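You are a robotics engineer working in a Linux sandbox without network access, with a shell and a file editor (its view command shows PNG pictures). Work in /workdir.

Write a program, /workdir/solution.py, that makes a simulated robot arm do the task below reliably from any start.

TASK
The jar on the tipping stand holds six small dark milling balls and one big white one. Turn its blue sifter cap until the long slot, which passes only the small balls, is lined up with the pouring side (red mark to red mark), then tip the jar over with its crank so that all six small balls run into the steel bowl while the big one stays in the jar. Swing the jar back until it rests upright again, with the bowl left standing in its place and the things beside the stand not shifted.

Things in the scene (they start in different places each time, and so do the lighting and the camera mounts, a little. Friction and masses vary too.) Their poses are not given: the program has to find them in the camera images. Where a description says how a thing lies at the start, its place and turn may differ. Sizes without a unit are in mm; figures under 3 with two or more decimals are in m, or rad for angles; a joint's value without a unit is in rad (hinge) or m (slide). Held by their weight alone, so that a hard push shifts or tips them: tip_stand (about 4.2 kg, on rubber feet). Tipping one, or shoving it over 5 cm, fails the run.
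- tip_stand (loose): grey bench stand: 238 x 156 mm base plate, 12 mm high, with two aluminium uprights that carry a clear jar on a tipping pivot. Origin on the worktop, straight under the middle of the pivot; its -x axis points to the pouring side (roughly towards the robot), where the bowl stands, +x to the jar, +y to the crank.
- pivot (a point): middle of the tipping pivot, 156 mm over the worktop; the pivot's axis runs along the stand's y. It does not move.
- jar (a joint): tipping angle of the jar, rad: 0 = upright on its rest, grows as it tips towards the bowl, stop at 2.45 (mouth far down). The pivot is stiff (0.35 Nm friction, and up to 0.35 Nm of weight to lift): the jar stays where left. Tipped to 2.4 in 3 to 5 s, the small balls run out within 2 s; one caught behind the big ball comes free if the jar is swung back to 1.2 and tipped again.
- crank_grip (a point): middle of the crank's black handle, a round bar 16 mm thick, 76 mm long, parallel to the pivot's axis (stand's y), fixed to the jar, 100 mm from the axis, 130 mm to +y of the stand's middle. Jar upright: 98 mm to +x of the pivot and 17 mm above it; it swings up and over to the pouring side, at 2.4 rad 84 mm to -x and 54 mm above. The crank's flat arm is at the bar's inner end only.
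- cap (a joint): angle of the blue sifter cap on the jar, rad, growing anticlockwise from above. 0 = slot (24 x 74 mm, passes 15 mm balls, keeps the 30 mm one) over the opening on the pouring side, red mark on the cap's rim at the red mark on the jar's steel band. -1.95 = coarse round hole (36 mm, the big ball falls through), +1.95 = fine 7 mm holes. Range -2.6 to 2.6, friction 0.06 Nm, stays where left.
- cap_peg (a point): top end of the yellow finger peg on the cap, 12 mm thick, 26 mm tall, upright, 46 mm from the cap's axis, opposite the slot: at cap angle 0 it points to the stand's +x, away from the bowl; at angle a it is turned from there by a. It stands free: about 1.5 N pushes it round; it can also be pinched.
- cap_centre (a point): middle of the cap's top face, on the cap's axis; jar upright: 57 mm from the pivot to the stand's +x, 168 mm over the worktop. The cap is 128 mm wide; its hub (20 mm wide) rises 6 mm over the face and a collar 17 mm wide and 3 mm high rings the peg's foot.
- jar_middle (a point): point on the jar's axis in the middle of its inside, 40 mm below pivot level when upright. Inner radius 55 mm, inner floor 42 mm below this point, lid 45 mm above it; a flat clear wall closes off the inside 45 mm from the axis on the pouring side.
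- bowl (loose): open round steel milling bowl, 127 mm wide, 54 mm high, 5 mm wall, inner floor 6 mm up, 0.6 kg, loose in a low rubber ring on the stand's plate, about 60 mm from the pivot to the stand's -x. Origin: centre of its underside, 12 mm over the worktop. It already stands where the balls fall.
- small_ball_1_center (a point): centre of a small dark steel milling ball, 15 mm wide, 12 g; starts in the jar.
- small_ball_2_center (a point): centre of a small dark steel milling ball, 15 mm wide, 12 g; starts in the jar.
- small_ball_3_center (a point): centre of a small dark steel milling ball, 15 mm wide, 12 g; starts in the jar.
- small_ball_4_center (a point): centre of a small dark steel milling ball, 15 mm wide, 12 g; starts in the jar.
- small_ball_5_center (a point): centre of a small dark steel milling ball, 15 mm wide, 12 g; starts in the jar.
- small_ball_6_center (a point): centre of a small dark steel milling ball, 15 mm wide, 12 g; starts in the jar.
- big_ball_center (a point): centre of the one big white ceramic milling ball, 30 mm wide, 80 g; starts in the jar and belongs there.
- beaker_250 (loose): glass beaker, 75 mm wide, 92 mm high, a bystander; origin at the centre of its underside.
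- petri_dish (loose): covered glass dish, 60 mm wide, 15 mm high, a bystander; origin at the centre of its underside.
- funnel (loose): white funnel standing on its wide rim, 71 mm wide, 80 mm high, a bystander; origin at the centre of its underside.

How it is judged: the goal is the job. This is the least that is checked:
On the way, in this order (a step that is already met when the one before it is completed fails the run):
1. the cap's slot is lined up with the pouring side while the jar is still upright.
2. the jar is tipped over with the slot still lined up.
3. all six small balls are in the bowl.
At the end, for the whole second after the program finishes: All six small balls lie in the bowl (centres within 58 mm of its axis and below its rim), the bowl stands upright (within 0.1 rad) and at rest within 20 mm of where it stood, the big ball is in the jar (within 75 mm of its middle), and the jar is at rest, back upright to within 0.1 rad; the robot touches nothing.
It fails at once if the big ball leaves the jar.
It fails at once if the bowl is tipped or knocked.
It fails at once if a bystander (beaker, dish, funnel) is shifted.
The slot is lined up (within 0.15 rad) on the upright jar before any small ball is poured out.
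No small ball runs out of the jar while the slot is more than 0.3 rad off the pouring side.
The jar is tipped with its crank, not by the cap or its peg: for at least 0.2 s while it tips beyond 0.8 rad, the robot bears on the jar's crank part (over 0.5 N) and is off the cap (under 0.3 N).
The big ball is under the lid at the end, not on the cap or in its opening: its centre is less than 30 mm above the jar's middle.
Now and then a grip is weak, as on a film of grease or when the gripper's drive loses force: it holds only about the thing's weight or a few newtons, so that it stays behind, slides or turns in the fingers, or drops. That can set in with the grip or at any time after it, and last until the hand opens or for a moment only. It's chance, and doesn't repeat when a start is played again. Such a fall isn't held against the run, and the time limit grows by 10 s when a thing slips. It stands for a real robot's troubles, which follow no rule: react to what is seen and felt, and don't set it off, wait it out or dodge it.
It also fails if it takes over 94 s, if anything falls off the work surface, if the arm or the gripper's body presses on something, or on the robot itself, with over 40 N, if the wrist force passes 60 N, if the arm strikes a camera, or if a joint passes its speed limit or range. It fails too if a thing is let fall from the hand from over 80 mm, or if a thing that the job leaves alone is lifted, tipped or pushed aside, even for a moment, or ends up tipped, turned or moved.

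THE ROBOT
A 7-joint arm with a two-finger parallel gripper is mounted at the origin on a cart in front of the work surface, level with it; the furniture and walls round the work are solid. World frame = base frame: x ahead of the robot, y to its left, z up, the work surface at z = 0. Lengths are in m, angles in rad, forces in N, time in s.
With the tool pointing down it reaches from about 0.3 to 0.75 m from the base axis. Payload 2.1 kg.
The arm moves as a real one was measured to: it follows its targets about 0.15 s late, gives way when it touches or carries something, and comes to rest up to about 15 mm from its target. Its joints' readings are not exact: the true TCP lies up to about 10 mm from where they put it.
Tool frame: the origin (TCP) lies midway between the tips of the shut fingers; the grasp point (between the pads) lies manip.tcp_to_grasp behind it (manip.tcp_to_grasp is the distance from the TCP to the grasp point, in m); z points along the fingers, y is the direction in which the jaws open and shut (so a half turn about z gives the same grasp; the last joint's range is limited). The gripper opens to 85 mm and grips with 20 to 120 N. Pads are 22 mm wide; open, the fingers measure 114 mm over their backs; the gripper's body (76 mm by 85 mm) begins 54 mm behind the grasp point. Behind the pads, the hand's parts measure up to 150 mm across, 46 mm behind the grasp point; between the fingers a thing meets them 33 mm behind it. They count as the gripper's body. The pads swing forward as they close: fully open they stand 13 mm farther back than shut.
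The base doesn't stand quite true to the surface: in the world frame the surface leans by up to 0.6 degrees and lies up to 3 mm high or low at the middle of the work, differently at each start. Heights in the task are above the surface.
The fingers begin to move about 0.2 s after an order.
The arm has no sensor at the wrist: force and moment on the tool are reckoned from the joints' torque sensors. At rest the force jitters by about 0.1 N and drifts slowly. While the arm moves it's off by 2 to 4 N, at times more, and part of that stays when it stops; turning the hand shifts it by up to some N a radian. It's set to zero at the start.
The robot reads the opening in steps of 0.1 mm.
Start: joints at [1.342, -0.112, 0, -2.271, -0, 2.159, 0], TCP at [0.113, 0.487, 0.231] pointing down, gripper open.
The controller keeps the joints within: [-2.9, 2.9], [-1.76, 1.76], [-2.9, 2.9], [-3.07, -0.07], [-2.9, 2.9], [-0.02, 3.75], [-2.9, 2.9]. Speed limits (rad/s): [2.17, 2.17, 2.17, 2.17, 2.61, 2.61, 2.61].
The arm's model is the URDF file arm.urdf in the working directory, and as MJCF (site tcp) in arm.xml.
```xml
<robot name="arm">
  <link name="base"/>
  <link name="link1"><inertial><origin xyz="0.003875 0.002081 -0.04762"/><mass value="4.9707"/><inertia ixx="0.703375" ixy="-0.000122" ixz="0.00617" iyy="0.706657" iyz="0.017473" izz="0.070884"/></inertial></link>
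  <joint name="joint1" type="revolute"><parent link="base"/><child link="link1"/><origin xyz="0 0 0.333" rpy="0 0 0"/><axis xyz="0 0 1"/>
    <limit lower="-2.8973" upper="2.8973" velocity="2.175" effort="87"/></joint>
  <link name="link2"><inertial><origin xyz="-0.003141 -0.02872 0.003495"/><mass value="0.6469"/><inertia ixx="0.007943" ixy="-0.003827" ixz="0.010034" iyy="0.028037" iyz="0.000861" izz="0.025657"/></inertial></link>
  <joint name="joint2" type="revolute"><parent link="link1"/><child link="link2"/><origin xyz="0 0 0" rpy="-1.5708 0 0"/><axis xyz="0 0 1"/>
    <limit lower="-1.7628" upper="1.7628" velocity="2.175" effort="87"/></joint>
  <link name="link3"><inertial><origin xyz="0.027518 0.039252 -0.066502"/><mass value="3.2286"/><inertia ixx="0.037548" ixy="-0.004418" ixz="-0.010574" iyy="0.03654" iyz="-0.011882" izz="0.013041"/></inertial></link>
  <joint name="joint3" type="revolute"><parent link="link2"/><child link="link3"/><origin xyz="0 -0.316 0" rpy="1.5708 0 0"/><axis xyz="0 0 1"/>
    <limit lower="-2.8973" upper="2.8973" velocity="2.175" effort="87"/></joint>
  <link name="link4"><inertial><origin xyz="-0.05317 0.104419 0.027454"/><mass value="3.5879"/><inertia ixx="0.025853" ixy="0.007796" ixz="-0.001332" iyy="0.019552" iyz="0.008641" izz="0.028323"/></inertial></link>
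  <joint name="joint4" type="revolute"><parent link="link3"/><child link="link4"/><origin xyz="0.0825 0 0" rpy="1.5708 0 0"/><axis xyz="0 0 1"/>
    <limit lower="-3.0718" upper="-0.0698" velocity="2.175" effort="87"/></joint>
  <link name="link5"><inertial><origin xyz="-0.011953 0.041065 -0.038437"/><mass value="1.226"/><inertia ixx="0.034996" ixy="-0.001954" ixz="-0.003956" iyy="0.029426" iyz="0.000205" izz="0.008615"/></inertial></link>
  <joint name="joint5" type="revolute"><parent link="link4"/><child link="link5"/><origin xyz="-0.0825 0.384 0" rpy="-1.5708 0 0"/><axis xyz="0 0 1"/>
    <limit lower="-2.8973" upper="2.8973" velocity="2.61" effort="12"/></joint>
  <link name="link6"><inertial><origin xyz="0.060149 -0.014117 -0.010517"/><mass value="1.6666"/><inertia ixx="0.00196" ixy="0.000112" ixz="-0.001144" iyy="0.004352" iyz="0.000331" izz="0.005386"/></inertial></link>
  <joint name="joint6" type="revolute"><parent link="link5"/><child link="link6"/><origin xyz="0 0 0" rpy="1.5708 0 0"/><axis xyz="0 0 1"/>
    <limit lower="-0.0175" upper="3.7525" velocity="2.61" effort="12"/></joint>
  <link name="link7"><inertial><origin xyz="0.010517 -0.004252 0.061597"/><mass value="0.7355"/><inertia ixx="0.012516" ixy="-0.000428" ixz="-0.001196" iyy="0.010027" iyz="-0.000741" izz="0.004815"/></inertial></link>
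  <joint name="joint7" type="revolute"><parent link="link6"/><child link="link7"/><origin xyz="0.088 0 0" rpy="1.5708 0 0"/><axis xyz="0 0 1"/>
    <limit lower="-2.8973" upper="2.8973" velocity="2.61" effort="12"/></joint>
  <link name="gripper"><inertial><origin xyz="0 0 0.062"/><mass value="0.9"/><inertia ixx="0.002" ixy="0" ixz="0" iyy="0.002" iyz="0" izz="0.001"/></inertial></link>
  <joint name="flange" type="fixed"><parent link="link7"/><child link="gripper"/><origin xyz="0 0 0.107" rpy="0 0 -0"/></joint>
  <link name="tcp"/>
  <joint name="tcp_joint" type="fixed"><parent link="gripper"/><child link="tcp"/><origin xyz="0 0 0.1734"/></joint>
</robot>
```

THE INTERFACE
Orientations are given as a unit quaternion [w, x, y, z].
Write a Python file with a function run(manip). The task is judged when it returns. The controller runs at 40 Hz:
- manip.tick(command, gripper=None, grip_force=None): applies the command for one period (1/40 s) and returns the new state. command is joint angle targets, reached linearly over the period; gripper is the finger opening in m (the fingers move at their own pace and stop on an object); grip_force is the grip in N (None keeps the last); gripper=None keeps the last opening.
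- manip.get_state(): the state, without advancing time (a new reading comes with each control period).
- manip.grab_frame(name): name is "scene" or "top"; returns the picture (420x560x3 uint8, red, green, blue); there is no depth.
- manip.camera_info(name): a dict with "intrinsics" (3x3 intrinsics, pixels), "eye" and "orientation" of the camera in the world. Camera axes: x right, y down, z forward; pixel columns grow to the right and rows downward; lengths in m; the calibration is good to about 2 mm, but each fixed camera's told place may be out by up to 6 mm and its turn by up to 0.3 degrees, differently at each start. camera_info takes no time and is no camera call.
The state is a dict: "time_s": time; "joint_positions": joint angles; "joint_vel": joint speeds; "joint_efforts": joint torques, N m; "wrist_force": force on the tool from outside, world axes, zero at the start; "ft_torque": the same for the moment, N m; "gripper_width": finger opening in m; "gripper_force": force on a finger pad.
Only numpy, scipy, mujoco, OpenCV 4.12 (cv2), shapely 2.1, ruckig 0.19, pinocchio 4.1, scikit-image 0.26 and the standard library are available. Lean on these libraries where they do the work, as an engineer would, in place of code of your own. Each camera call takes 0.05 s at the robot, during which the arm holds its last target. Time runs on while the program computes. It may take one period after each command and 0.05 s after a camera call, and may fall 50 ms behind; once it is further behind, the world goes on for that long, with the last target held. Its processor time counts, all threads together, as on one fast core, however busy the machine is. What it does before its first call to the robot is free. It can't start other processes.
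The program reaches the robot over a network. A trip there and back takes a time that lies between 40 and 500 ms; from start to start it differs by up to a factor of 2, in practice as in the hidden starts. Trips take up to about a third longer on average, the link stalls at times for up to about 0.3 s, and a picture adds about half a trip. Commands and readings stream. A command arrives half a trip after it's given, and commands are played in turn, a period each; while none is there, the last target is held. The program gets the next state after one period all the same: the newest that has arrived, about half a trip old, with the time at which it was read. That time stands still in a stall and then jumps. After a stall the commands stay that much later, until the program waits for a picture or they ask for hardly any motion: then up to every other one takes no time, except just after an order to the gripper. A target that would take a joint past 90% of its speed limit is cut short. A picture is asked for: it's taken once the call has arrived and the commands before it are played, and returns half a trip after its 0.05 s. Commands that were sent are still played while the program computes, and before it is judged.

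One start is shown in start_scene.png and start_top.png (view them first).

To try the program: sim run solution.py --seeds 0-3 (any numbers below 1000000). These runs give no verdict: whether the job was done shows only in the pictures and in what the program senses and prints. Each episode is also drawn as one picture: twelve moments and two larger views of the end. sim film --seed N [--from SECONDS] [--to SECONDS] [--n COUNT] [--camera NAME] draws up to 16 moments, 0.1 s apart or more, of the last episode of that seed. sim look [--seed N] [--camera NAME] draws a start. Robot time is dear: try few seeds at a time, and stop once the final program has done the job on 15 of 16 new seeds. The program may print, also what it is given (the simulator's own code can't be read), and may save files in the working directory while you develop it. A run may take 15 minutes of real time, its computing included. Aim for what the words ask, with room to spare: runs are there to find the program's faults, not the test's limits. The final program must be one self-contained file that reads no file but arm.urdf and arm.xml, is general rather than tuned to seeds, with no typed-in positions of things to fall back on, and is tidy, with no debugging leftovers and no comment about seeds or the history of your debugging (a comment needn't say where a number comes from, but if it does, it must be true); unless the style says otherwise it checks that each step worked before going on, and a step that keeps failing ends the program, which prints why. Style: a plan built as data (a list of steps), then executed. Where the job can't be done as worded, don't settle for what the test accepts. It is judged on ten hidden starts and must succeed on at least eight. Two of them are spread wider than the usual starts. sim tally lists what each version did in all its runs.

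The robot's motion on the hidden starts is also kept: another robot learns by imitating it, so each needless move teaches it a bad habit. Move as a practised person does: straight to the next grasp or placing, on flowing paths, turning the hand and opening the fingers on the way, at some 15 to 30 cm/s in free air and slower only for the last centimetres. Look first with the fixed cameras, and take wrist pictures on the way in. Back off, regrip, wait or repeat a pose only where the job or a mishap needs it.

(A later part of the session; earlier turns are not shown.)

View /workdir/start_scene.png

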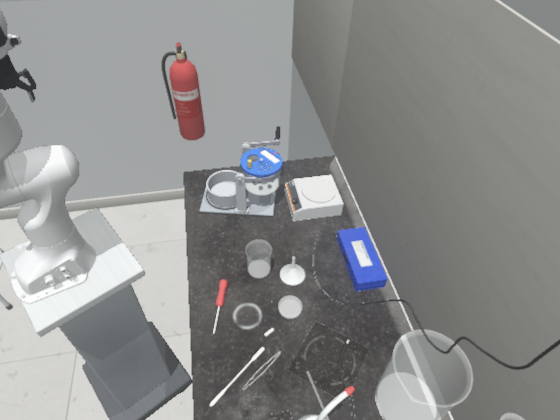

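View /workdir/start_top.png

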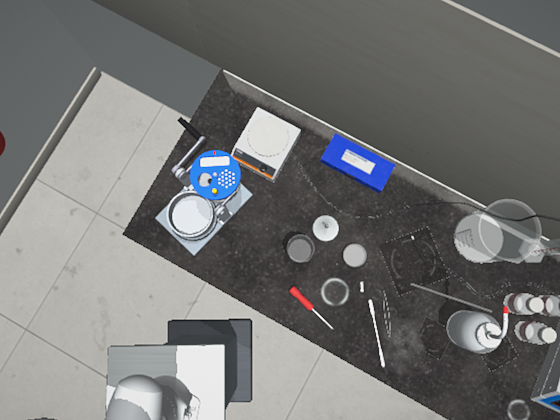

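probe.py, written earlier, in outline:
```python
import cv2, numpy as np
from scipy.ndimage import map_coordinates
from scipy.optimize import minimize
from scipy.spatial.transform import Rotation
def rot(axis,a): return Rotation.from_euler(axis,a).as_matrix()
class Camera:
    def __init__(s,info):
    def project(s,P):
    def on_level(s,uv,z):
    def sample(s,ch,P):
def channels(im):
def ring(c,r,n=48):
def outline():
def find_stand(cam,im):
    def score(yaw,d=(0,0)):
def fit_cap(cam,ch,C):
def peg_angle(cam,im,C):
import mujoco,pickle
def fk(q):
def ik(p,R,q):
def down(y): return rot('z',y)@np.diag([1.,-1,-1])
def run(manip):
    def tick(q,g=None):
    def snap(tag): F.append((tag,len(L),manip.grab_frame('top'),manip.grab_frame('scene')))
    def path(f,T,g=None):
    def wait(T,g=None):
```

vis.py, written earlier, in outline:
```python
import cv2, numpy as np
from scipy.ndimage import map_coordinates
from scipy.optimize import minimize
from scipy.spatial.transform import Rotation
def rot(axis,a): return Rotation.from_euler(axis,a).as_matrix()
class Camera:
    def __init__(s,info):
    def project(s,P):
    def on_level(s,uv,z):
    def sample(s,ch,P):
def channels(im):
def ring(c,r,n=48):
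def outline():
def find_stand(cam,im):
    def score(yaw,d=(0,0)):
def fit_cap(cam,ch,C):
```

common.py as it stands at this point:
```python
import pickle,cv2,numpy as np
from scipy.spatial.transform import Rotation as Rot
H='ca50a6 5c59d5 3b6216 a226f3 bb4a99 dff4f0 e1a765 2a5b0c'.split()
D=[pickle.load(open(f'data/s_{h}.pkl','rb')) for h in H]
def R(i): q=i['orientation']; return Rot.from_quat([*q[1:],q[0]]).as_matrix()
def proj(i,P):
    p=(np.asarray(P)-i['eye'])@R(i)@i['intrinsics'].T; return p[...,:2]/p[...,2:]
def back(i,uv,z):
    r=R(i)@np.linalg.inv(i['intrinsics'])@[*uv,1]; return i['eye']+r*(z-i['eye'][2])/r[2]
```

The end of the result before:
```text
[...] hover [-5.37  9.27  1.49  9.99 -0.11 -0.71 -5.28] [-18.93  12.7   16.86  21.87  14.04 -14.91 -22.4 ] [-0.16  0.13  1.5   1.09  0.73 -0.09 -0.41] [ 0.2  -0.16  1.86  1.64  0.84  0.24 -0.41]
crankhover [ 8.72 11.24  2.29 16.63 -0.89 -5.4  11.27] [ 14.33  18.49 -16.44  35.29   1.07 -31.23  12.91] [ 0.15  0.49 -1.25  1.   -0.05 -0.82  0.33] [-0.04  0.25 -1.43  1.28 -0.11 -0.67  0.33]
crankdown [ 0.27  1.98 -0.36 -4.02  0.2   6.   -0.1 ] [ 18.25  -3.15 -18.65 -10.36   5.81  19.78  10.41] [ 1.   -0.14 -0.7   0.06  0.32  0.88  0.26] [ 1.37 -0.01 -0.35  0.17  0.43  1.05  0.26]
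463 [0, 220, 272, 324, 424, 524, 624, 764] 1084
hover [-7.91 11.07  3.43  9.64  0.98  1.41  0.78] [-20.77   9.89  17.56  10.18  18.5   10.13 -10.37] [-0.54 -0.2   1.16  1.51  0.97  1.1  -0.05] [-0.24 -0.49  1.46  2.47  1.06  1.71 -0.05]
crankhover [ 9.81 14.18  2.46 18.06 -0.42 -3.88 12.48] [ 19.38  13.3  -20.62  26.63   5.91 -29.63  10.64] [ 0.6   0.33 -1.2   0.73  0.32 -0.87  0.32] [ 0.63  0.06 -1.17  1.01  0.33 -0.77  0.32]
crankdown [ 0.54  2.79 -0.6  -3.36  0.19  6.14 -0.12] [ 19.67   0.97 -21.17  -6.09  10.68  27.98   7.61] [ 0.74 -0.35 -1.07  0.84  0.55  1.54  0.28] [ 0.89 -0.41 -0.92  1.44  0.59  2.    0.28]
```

```bash
cd /workdir; cat > v5.py <<'E'
import pickle,numpy as np,shapely,time
from probe import *
def gripper_parts(width):
    """convex parts: (y, s behind TCP) outlines with half thickness"""
    L=.0575;y=.037-(.085-width)/2;z=np.sqrt(L*L-y*y);turn=np.arctan2(.037,.044)-np.arctan2(y,z)
    hinge=np.array([.0132,.1017]);knuckle=hinge+[y,-z];tip=knuckle[1]-.0445
    drv=np.array([.0306,.1077]);elbow=drv+.0318*np.array([np.cos(turn-.13),-np.sin(turn-.13)])
    heel=knuckle+[.018,.0065]
    def link(pts,r,h):
        return np.array([[x,p[0]+r*np.cos(t),-(p[1]+r*np.sin(t))] for p in pts for t in np.arange(6)*np.pi/3 for x in(-h,h)])
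    w=width/2
    f=[link([hinge,knuckle],.006,.0175),link([drv,elbow],.007,.011),link([elbow,heel],.006,.011),link([heel,knuckle,(w+.009,tip+.036)],.005,.011),
       link([(w,tip),(w+.008,tip),(w,tip+.0375),(w+.0145,tip+.0375)],0,.011)]
    body=[np.vstack([ring((0,0,-.173),.0375,16),ring((0,0,-.125),.0375,16),link([(-.036,.108),(.036,.108)],.006,.03),link([(-.014,.094),(.014,.094)],.006,.02)])]
    return f+[p*[1,-1,1] for p in f]+body
def find_hand(cam,im,p,R,width):
    sil=shapely.union_all([shapely.MultiPoint(cam.project(p+P@R.T)).convex_hull for P in gripper_parts(width)])
    top=cam.project(p-R[:,2]*.14)[1]
    def pts(d):
        b=sil.buffer(d).boundary;P=shapely.get_coordinates(shapely.line_interpolate_point(b,np.arange(0,b.length,1.)));return P[P[:,1]>top]
    A,B=pts(.9),pts(-.9)
    V=np.log(im.max(2).astype(np.float32)+10)
    def sc(d):
        d=np.atleast_2d(d)[:,None]
        g=lambda P:map_coordinates(V,(P+d).transpose(2,0,1)[::-1],order=1).mean(1)
        return g(A)-g(B)
    G=np.mgrid[-10:11,-10:11].reshape(2,-1).T;S=sc(G);d=G[S.argmax()]
    G=d+np.mgrid[-5:6,-5:6].reshape(2,-1).T*.2;S=sc(G);return G[S.argmax()],S.max(),sil
if __name__=='__main__':
  rows=[]
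  for nm in('576','611','463'):
    L,F,info,C,yaw,a=pickle.load(open(f'data/probe_{nm}.pkl','rb'));r=[]
    for tag,n,top,sc in F[1:7]:
        q,s=L[n-1];p,R=fk(s['joint_positions']);cam=Camera(info['scene'])
        t=time.time();d,S,sil=find_hand(cam,sc,p,R,s['gripper_width']);print(nm,tag,d.round(1),round(S,2),round(time.time()-t,3))
        x,y=cam.project(p).astype(int)
        cr=cv2.resize(sc[y-62:y+18,x-32:x+32],None,fx=5,fy=5,interpolation=cv2.INTER_CUBIC)
        for g in shapely.get_rings(sil):
            cv2.polylines(cr,[((np.array(g.coords)+d-[x-32,y-62]+.5)*5).astype(np.int32)],True,(255,0,0),1)
        r.append(cr)
    rows.append(np.hstack(r))
  cv2.imwrite('pics/h.png',np.vstack(rows)[...,::-1])
E
python3 v5.py
```

View /workdir/pics/h.png

```text
576 hover [-1.4 -1. ] 0.47 0.017
576 shut [-1. -1.] 0.46 0.013
576 open [-1.2 -0.2] 0.42 0.015
576 yawed [-1.2 -0.8] 0.45 0.015
576 crankhover [-1.4 -0.2] 0.44 0.017
576 crankdown [-1.6 -0.6] 0.44 0.015
611 hover [-1.4 -1. ] 0.63 0.013
611 shut [ 3.  -8.2] 0.53 0.011
611 open [-0.8 -0.6] 0.59 0.013
611 yawed [-1.2 -0.4] 0.53 0.015
611 crankhover [-1.4  0. ] 0.62 0.015
611 crankdown [-1.4  0. ] 0.55 0.014
463 hover [-2.4 -2.4] 0.41 0.013
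463 shut [-3.2 -1.6] 0.32 0.011
463 open [-3.  -1.8] 0.43 0.013
463 yawed [-2.8  0.2] 0.37 0.015
463 crankhover [-3.4 -0.4] 0.45 0.015
463 crankdown [-3.2 -0.4] 0.31 0.014
```

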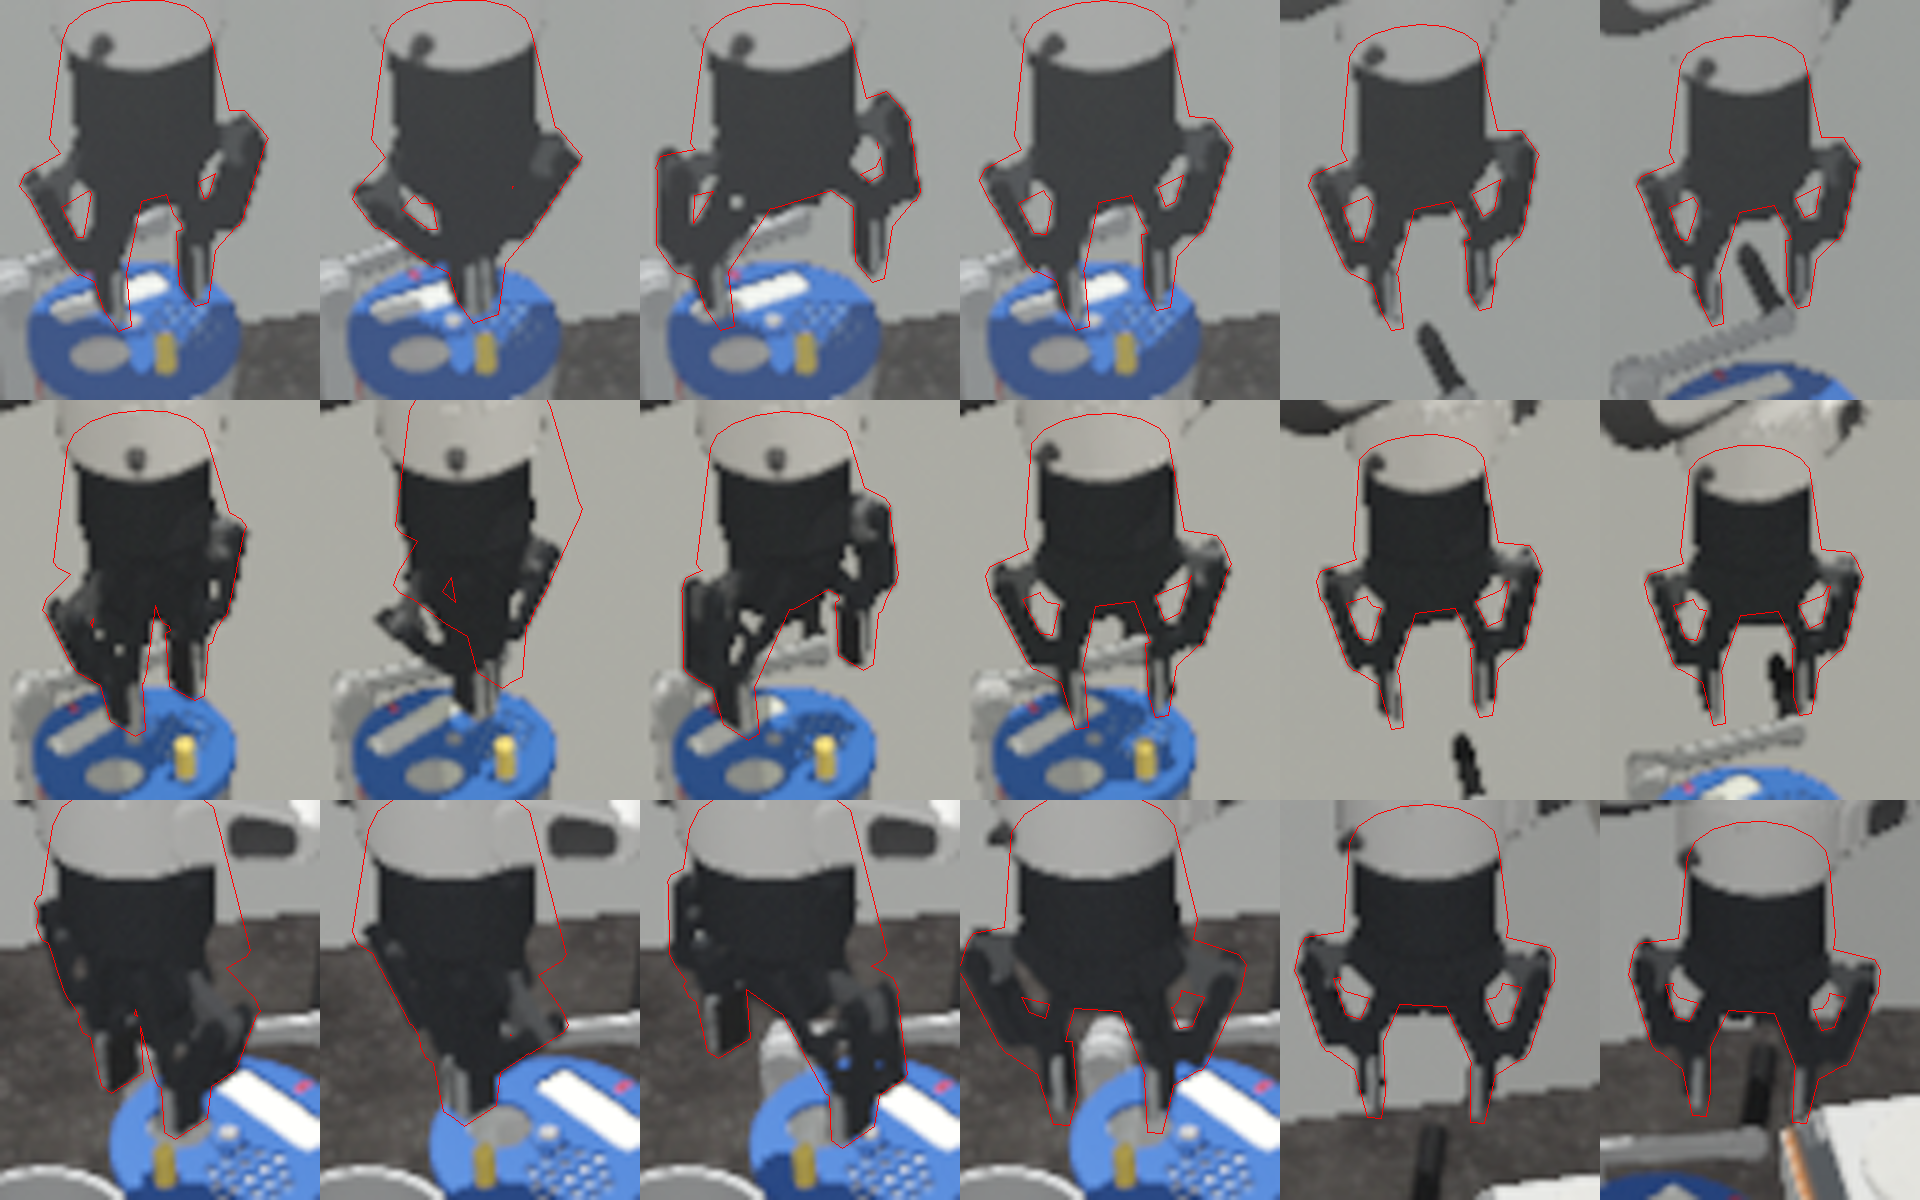

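```bash
cd /workdir; cat > v6.py <<'E'
import pickle,numpy as np,shapely,time
from probe import *
P0=dict(body=37.5,bs=120,fl=42,fs=173.4,by=30,bx=18,py=14,px=18,ps=92,r1=5,h1=17.5,r2=6,h2=10,r3=5,h3=10,r4=5,h4=10,tt=7,tb=13,el=31.8)
def gripper_parts(width,P):
    P={k:v/1e3 for k,v in P.items()}
    L=.0575;y=.037-(.085-width)/2;z=np.sqrt(L*L-y*y);turn=np.arctan2(.037,.044)-np.arctan2(y,z)
    hinge=np.array([.0132,.1017]);knuckle=hinge+[y,-z];tip=knuckle[1]-.0445
    drv=np.array([.0306,.1077]);elbow=drv+P['el']*np.array([np.cos(turn-.13),-np.sin(turn-.13)])
    heel=knuckle+[.018,.0065]
    def link(pts,r,h):
        return np.array([[x,p[0]+r*np.cos(t),-(p[1]+r*np.sin(t))] for p in pts for t in np.arange(6)*np.pi/3 for x in(-h,h)])
    w=width/2
    f=[link([hinge,knuckle],P['r1'],P['h1']),link([drv,elbow],P['r2'],P['h2']),link([elbow,heel],P['r3'],P['h3']),link([heel,knuckle,(w+.009,tip+.036)],P['r4'],P['h4']),
       link([(w,tip),(w+P['tt'],tip),(w,tip+.0375),(w+P['tb'],tip+.0375)],0,.011)]
    body=[np.vstack([ring((0,0,-.173),P['body'],16),ring((0,0,-P['bs']),P['body'],16),link([(-P['by'],.108),(P['by'],.108)],.006,P['bx']),link([(-P['py'],P['ps']),(P['py'],P['ps'])],.006,P['px'])])]
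    return f+[p*[1,-1,1] for p in f]+body,np.vstack([ring((0,0,-P['fs']),P['fl'],24),ring((0,0,-.2),P['fl'],24)])
def find_hand(cam,im,p,R,width,P,d0=None):
    parts,fl=gripper_parts(width,P);hull=lambda X:shapely.multipoints(cam.project(p+X@R.T)).convex_hull
    sil=shapely.union_all([hull(X) for X in parts]).difference(hull(fl))
    def pts(d):
        b=sil.buffer(d).boundary;return shapely.get_coordinates(shapely.line_interpolate_point(b,np.arange(0,b.length,1.)))
    A,B=pts(.7),pts(-.7)
    V=np.log(im.max(2).astype(np.float32)+10)
    def sc(d):
        d=np.atleast_2d(d)[:,None]
        g=lambda P:map_coordinates(V,(P+d).transpose(2,0,1)[::-1],order=1).mean(1)
        return g(A)-g(B)
    if d0 is None:
        G=np.mgrid[-10:11,-10:11].reshape(2,-1).T;S=sc(G);d0=G[S.argmax()]
    G=d0+np.mgrid[-4:5,-4:5].reshape(2,-1).T*.2;S=sc(G);return G[S.argmax()],S.max(),sil
X=[]
for nm in('576','611','463'):
    L,F,info,C,yaw,a=pickle.load(open(f'data/probe_{nm}.pkl','rb'))
    for tag,n,top,sc in F[1:8]:
        q,s=L[n-1];p,R=fk(s['joint_positions']);X.append((Camera(info['scene']),sc,p,R,s['gripper_width']))
P=dict(P0)
for it in range(4):
    ds=[find_hand(*x,P)[0] for x in X];f=lambda P:np.mean([find_hand(*x,P,d)[1] for x,d in zip(X,ds)]);b=f(P)
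    for k in P:
        if k=='fs':continue
        for st in np.array([1,-1])*(2,1,1,.5)[it]:
            while True:
                Q=dict(P);Q[k]+=st;v=f(Q)
                if v>b+1e-4:P,b=Q,v
                else:break
    print(b,{k:float(v) for k,v in P.items()})
r=[]
for i,x in enumerate(X):
    d,S,sil=find_hand(*x,P);print(i//7,d.round(1),round(S,2));cam,sc,p=x[:3]
    x,y=cam.project(p).astype(int)
    cr=cv2.resize(sc[y-62:y+18,x-32:x+32],None,fx=4,fy=4,interpolation=cv2.INTER_CUBIC)
    for g in shapely.get_rings(shapely.get_parts(sil)):
        cv2.polylines(cr,[((np.array(g.coords)+d-[x-32,y-62]+.5)*4).astype(np.int32)],True,(255,0,0),1)
    r.append(cr)
cv2.imwrite('pics/h.png',np.vstack([np.hstack(r[i:i+7]) for i in(0,7,14)])[...,::-1])
E
python3 v6.py
```

View /workdir/pics/h.png

```text
0.5338194 {'body': 35.5, 'bs': 120.0, 'fl': 36.0, 'fs': 173.4, 'by': 28.0, 'bx': 18.0, 'py': 18.0, 'px': 26.0, 'ps': 92.0, 'r1': 3.0, 'h1': 17.5, 'r2': 2.0, 'h2': 12.0, 'r3': 5.0, 'h3': 12.0, 'r4': 1.0, 'h4': 8.0, 'tt': 9.0, 'tb': 13.0, 'el': 31.8}
0.5557055 {'body': 36.5, 'bs': 118.0, 'fl': 36.0, 'fs': 173.4, 'by': 28.0, 'bx': 17.0, 'py': 16.0, 'px': 26.0, 'ps': 90.0, 'r1': 4.0, 'h1': 15.5, 'r2': 1.0, 'h2': 11.0, 'r3': 5.0, 'h3': 12.0, 'r4': 1.0, 'h4': 8.0, 'tt': 9.0, 'tb': 13.0, 'el': 31.8}
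0.5584881 {'body': 36.5, 'bs': 118.0, 'fl': 36.0, 'fs': 173.4, 'by': 29.0, 'bx': 15.0, 'py': 16.0, 'px': 25.0, 'ps': 90.0, 'r1': 4.0, 'h1': 15.5, 'r2': 1.0, 'h2': 11.0, 'r3': 5.0, 'h3': 12.0, 'r4': 1.0, 'h4': 8.0, 'tt': 9.0, 'tb': 13.0, 'el': 31.8}
0.5597762 {'body': 36.5, 'bs': 118.0, 'fl': 36.0, 'fs': 173.4, 'by': 29.5, 'bx': 15.0, 'py': 16.0, 'px': 25.0, 'ps': 90.0, 'r1': 4.5, 'h1': 15.0, 'r2': 1.0, 'h2': 10.5, 'r3': 5.0, 'h3': 12.0, 'r4': 1.5, 'h4': 8.0, 'tt': 9.0, 'tb': 13.0, 'el': 31.8}
0 [-1.2 -1.2] 0.48
0 [-1.  -1.2] 0.49
0 [-1.2 -1.2] 0.48
0 [-1.2 -1.2] 0.48
0 [-1.4 -0.8] 0.49
0 [-1.4 -0.8] 0.5
0 [-1.2 -0.8] 0.44
1 [-1.  -0.4] 0.69
1 [-0.8 -0.4] 0.7
1 [-0.8 -0.4] 0.67
1 [-0.8 -0.4] 0.66
1 [-1.2  0. ] 0.74
1 [-1.4  0. ] 0.72
1 [-1.2 -0.2] 0.63
2 [-2.8 -1. ] 0.52
2 [-3. -1.] 0.53
2 [-3.2 -1. ] 0.49
2 [-2.6 -1. ] 0.49
2 [-3.2 -0.8] 0.63
2 [-3.2 -0.8] 0.5
2 [-3.  -0.8] 0.44
```

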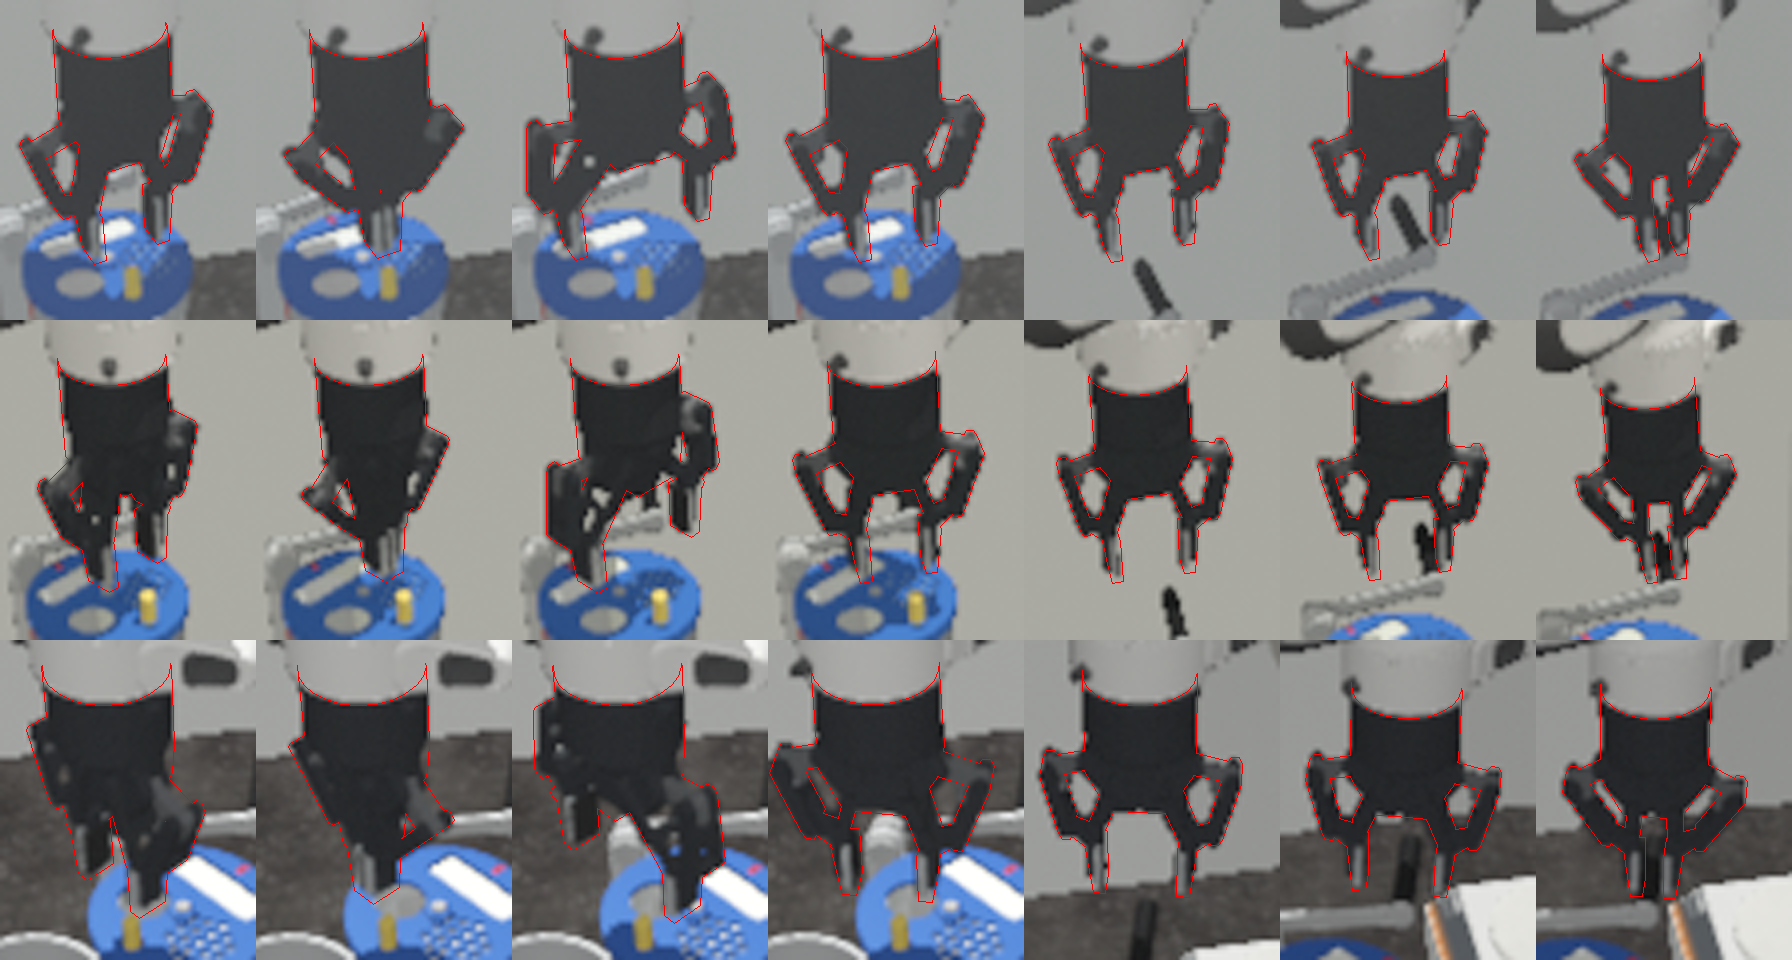

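```bash
cd /workdir; cat > v7.py <<'E'
from vis import *
from common import D
o=[];tex=[]
for d in D:
    cam=Camera(d['top_info']);C,y,x=find_stand(cam,d['top']);a=peg_angle(cam,d['top'],C)[0]
    X,Y=np.meshgrid(np.arange(-.07,.07,.00025),np.arange(.07,-.07,-.00025))
    P=np.dstack([X,Y,0*X])@rot('z',a).T+C
    tex.append(np.dstack([cam.sample(d['top'][...,k].astype(float),P) for k in range(3)]))
    c2=Camera(d['scene_info']);C2=fit_cap(c2,channels(d['scene']),C)
    u,v=c2.project(C2).astype(int)
    cr=cv2.resize(d['scene'][v-45:v+65,u-65:u+30],None,fx=5,fy=5,interpolation=cv2.INTER_CUBIC)
    for Pm in(ring((.057,0,.168),.064),ring((-.06,0,.066),.061),np.array([(0,-.08,.156),(0,.088,.156),(.098,.088,.173),(.098,.168,.173)]),np.array([(-.139,.078,.012),(-.139,-.078,.012),(.099,-.078,.012),(.099,.078,.012)])):
        w=c2.project(C2+(Pm-CAP_CENTRE)@rot('z',y).T)
        cv2.polylines(cr,[((w-[u-65,v-45]+.5)*5).astype(np.int32)],False,(255,0,0),1)
    o.append(cr)
cv2.imwrite('pics/o.png',np.vstack([np.hstack(o[i:i+4]) for i in(0,4)])[...,::-1])
t=np.mean(tex,0).astype('u1')
for k in range(0,560,40):t[k,::4]=0;t[::4,k]=0
cv2.imwrite('pics/t.png',t[...,::-1])
E
python3 v7.py
```

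View /workdir/pics/o.png

View /workdir/pics/t.png

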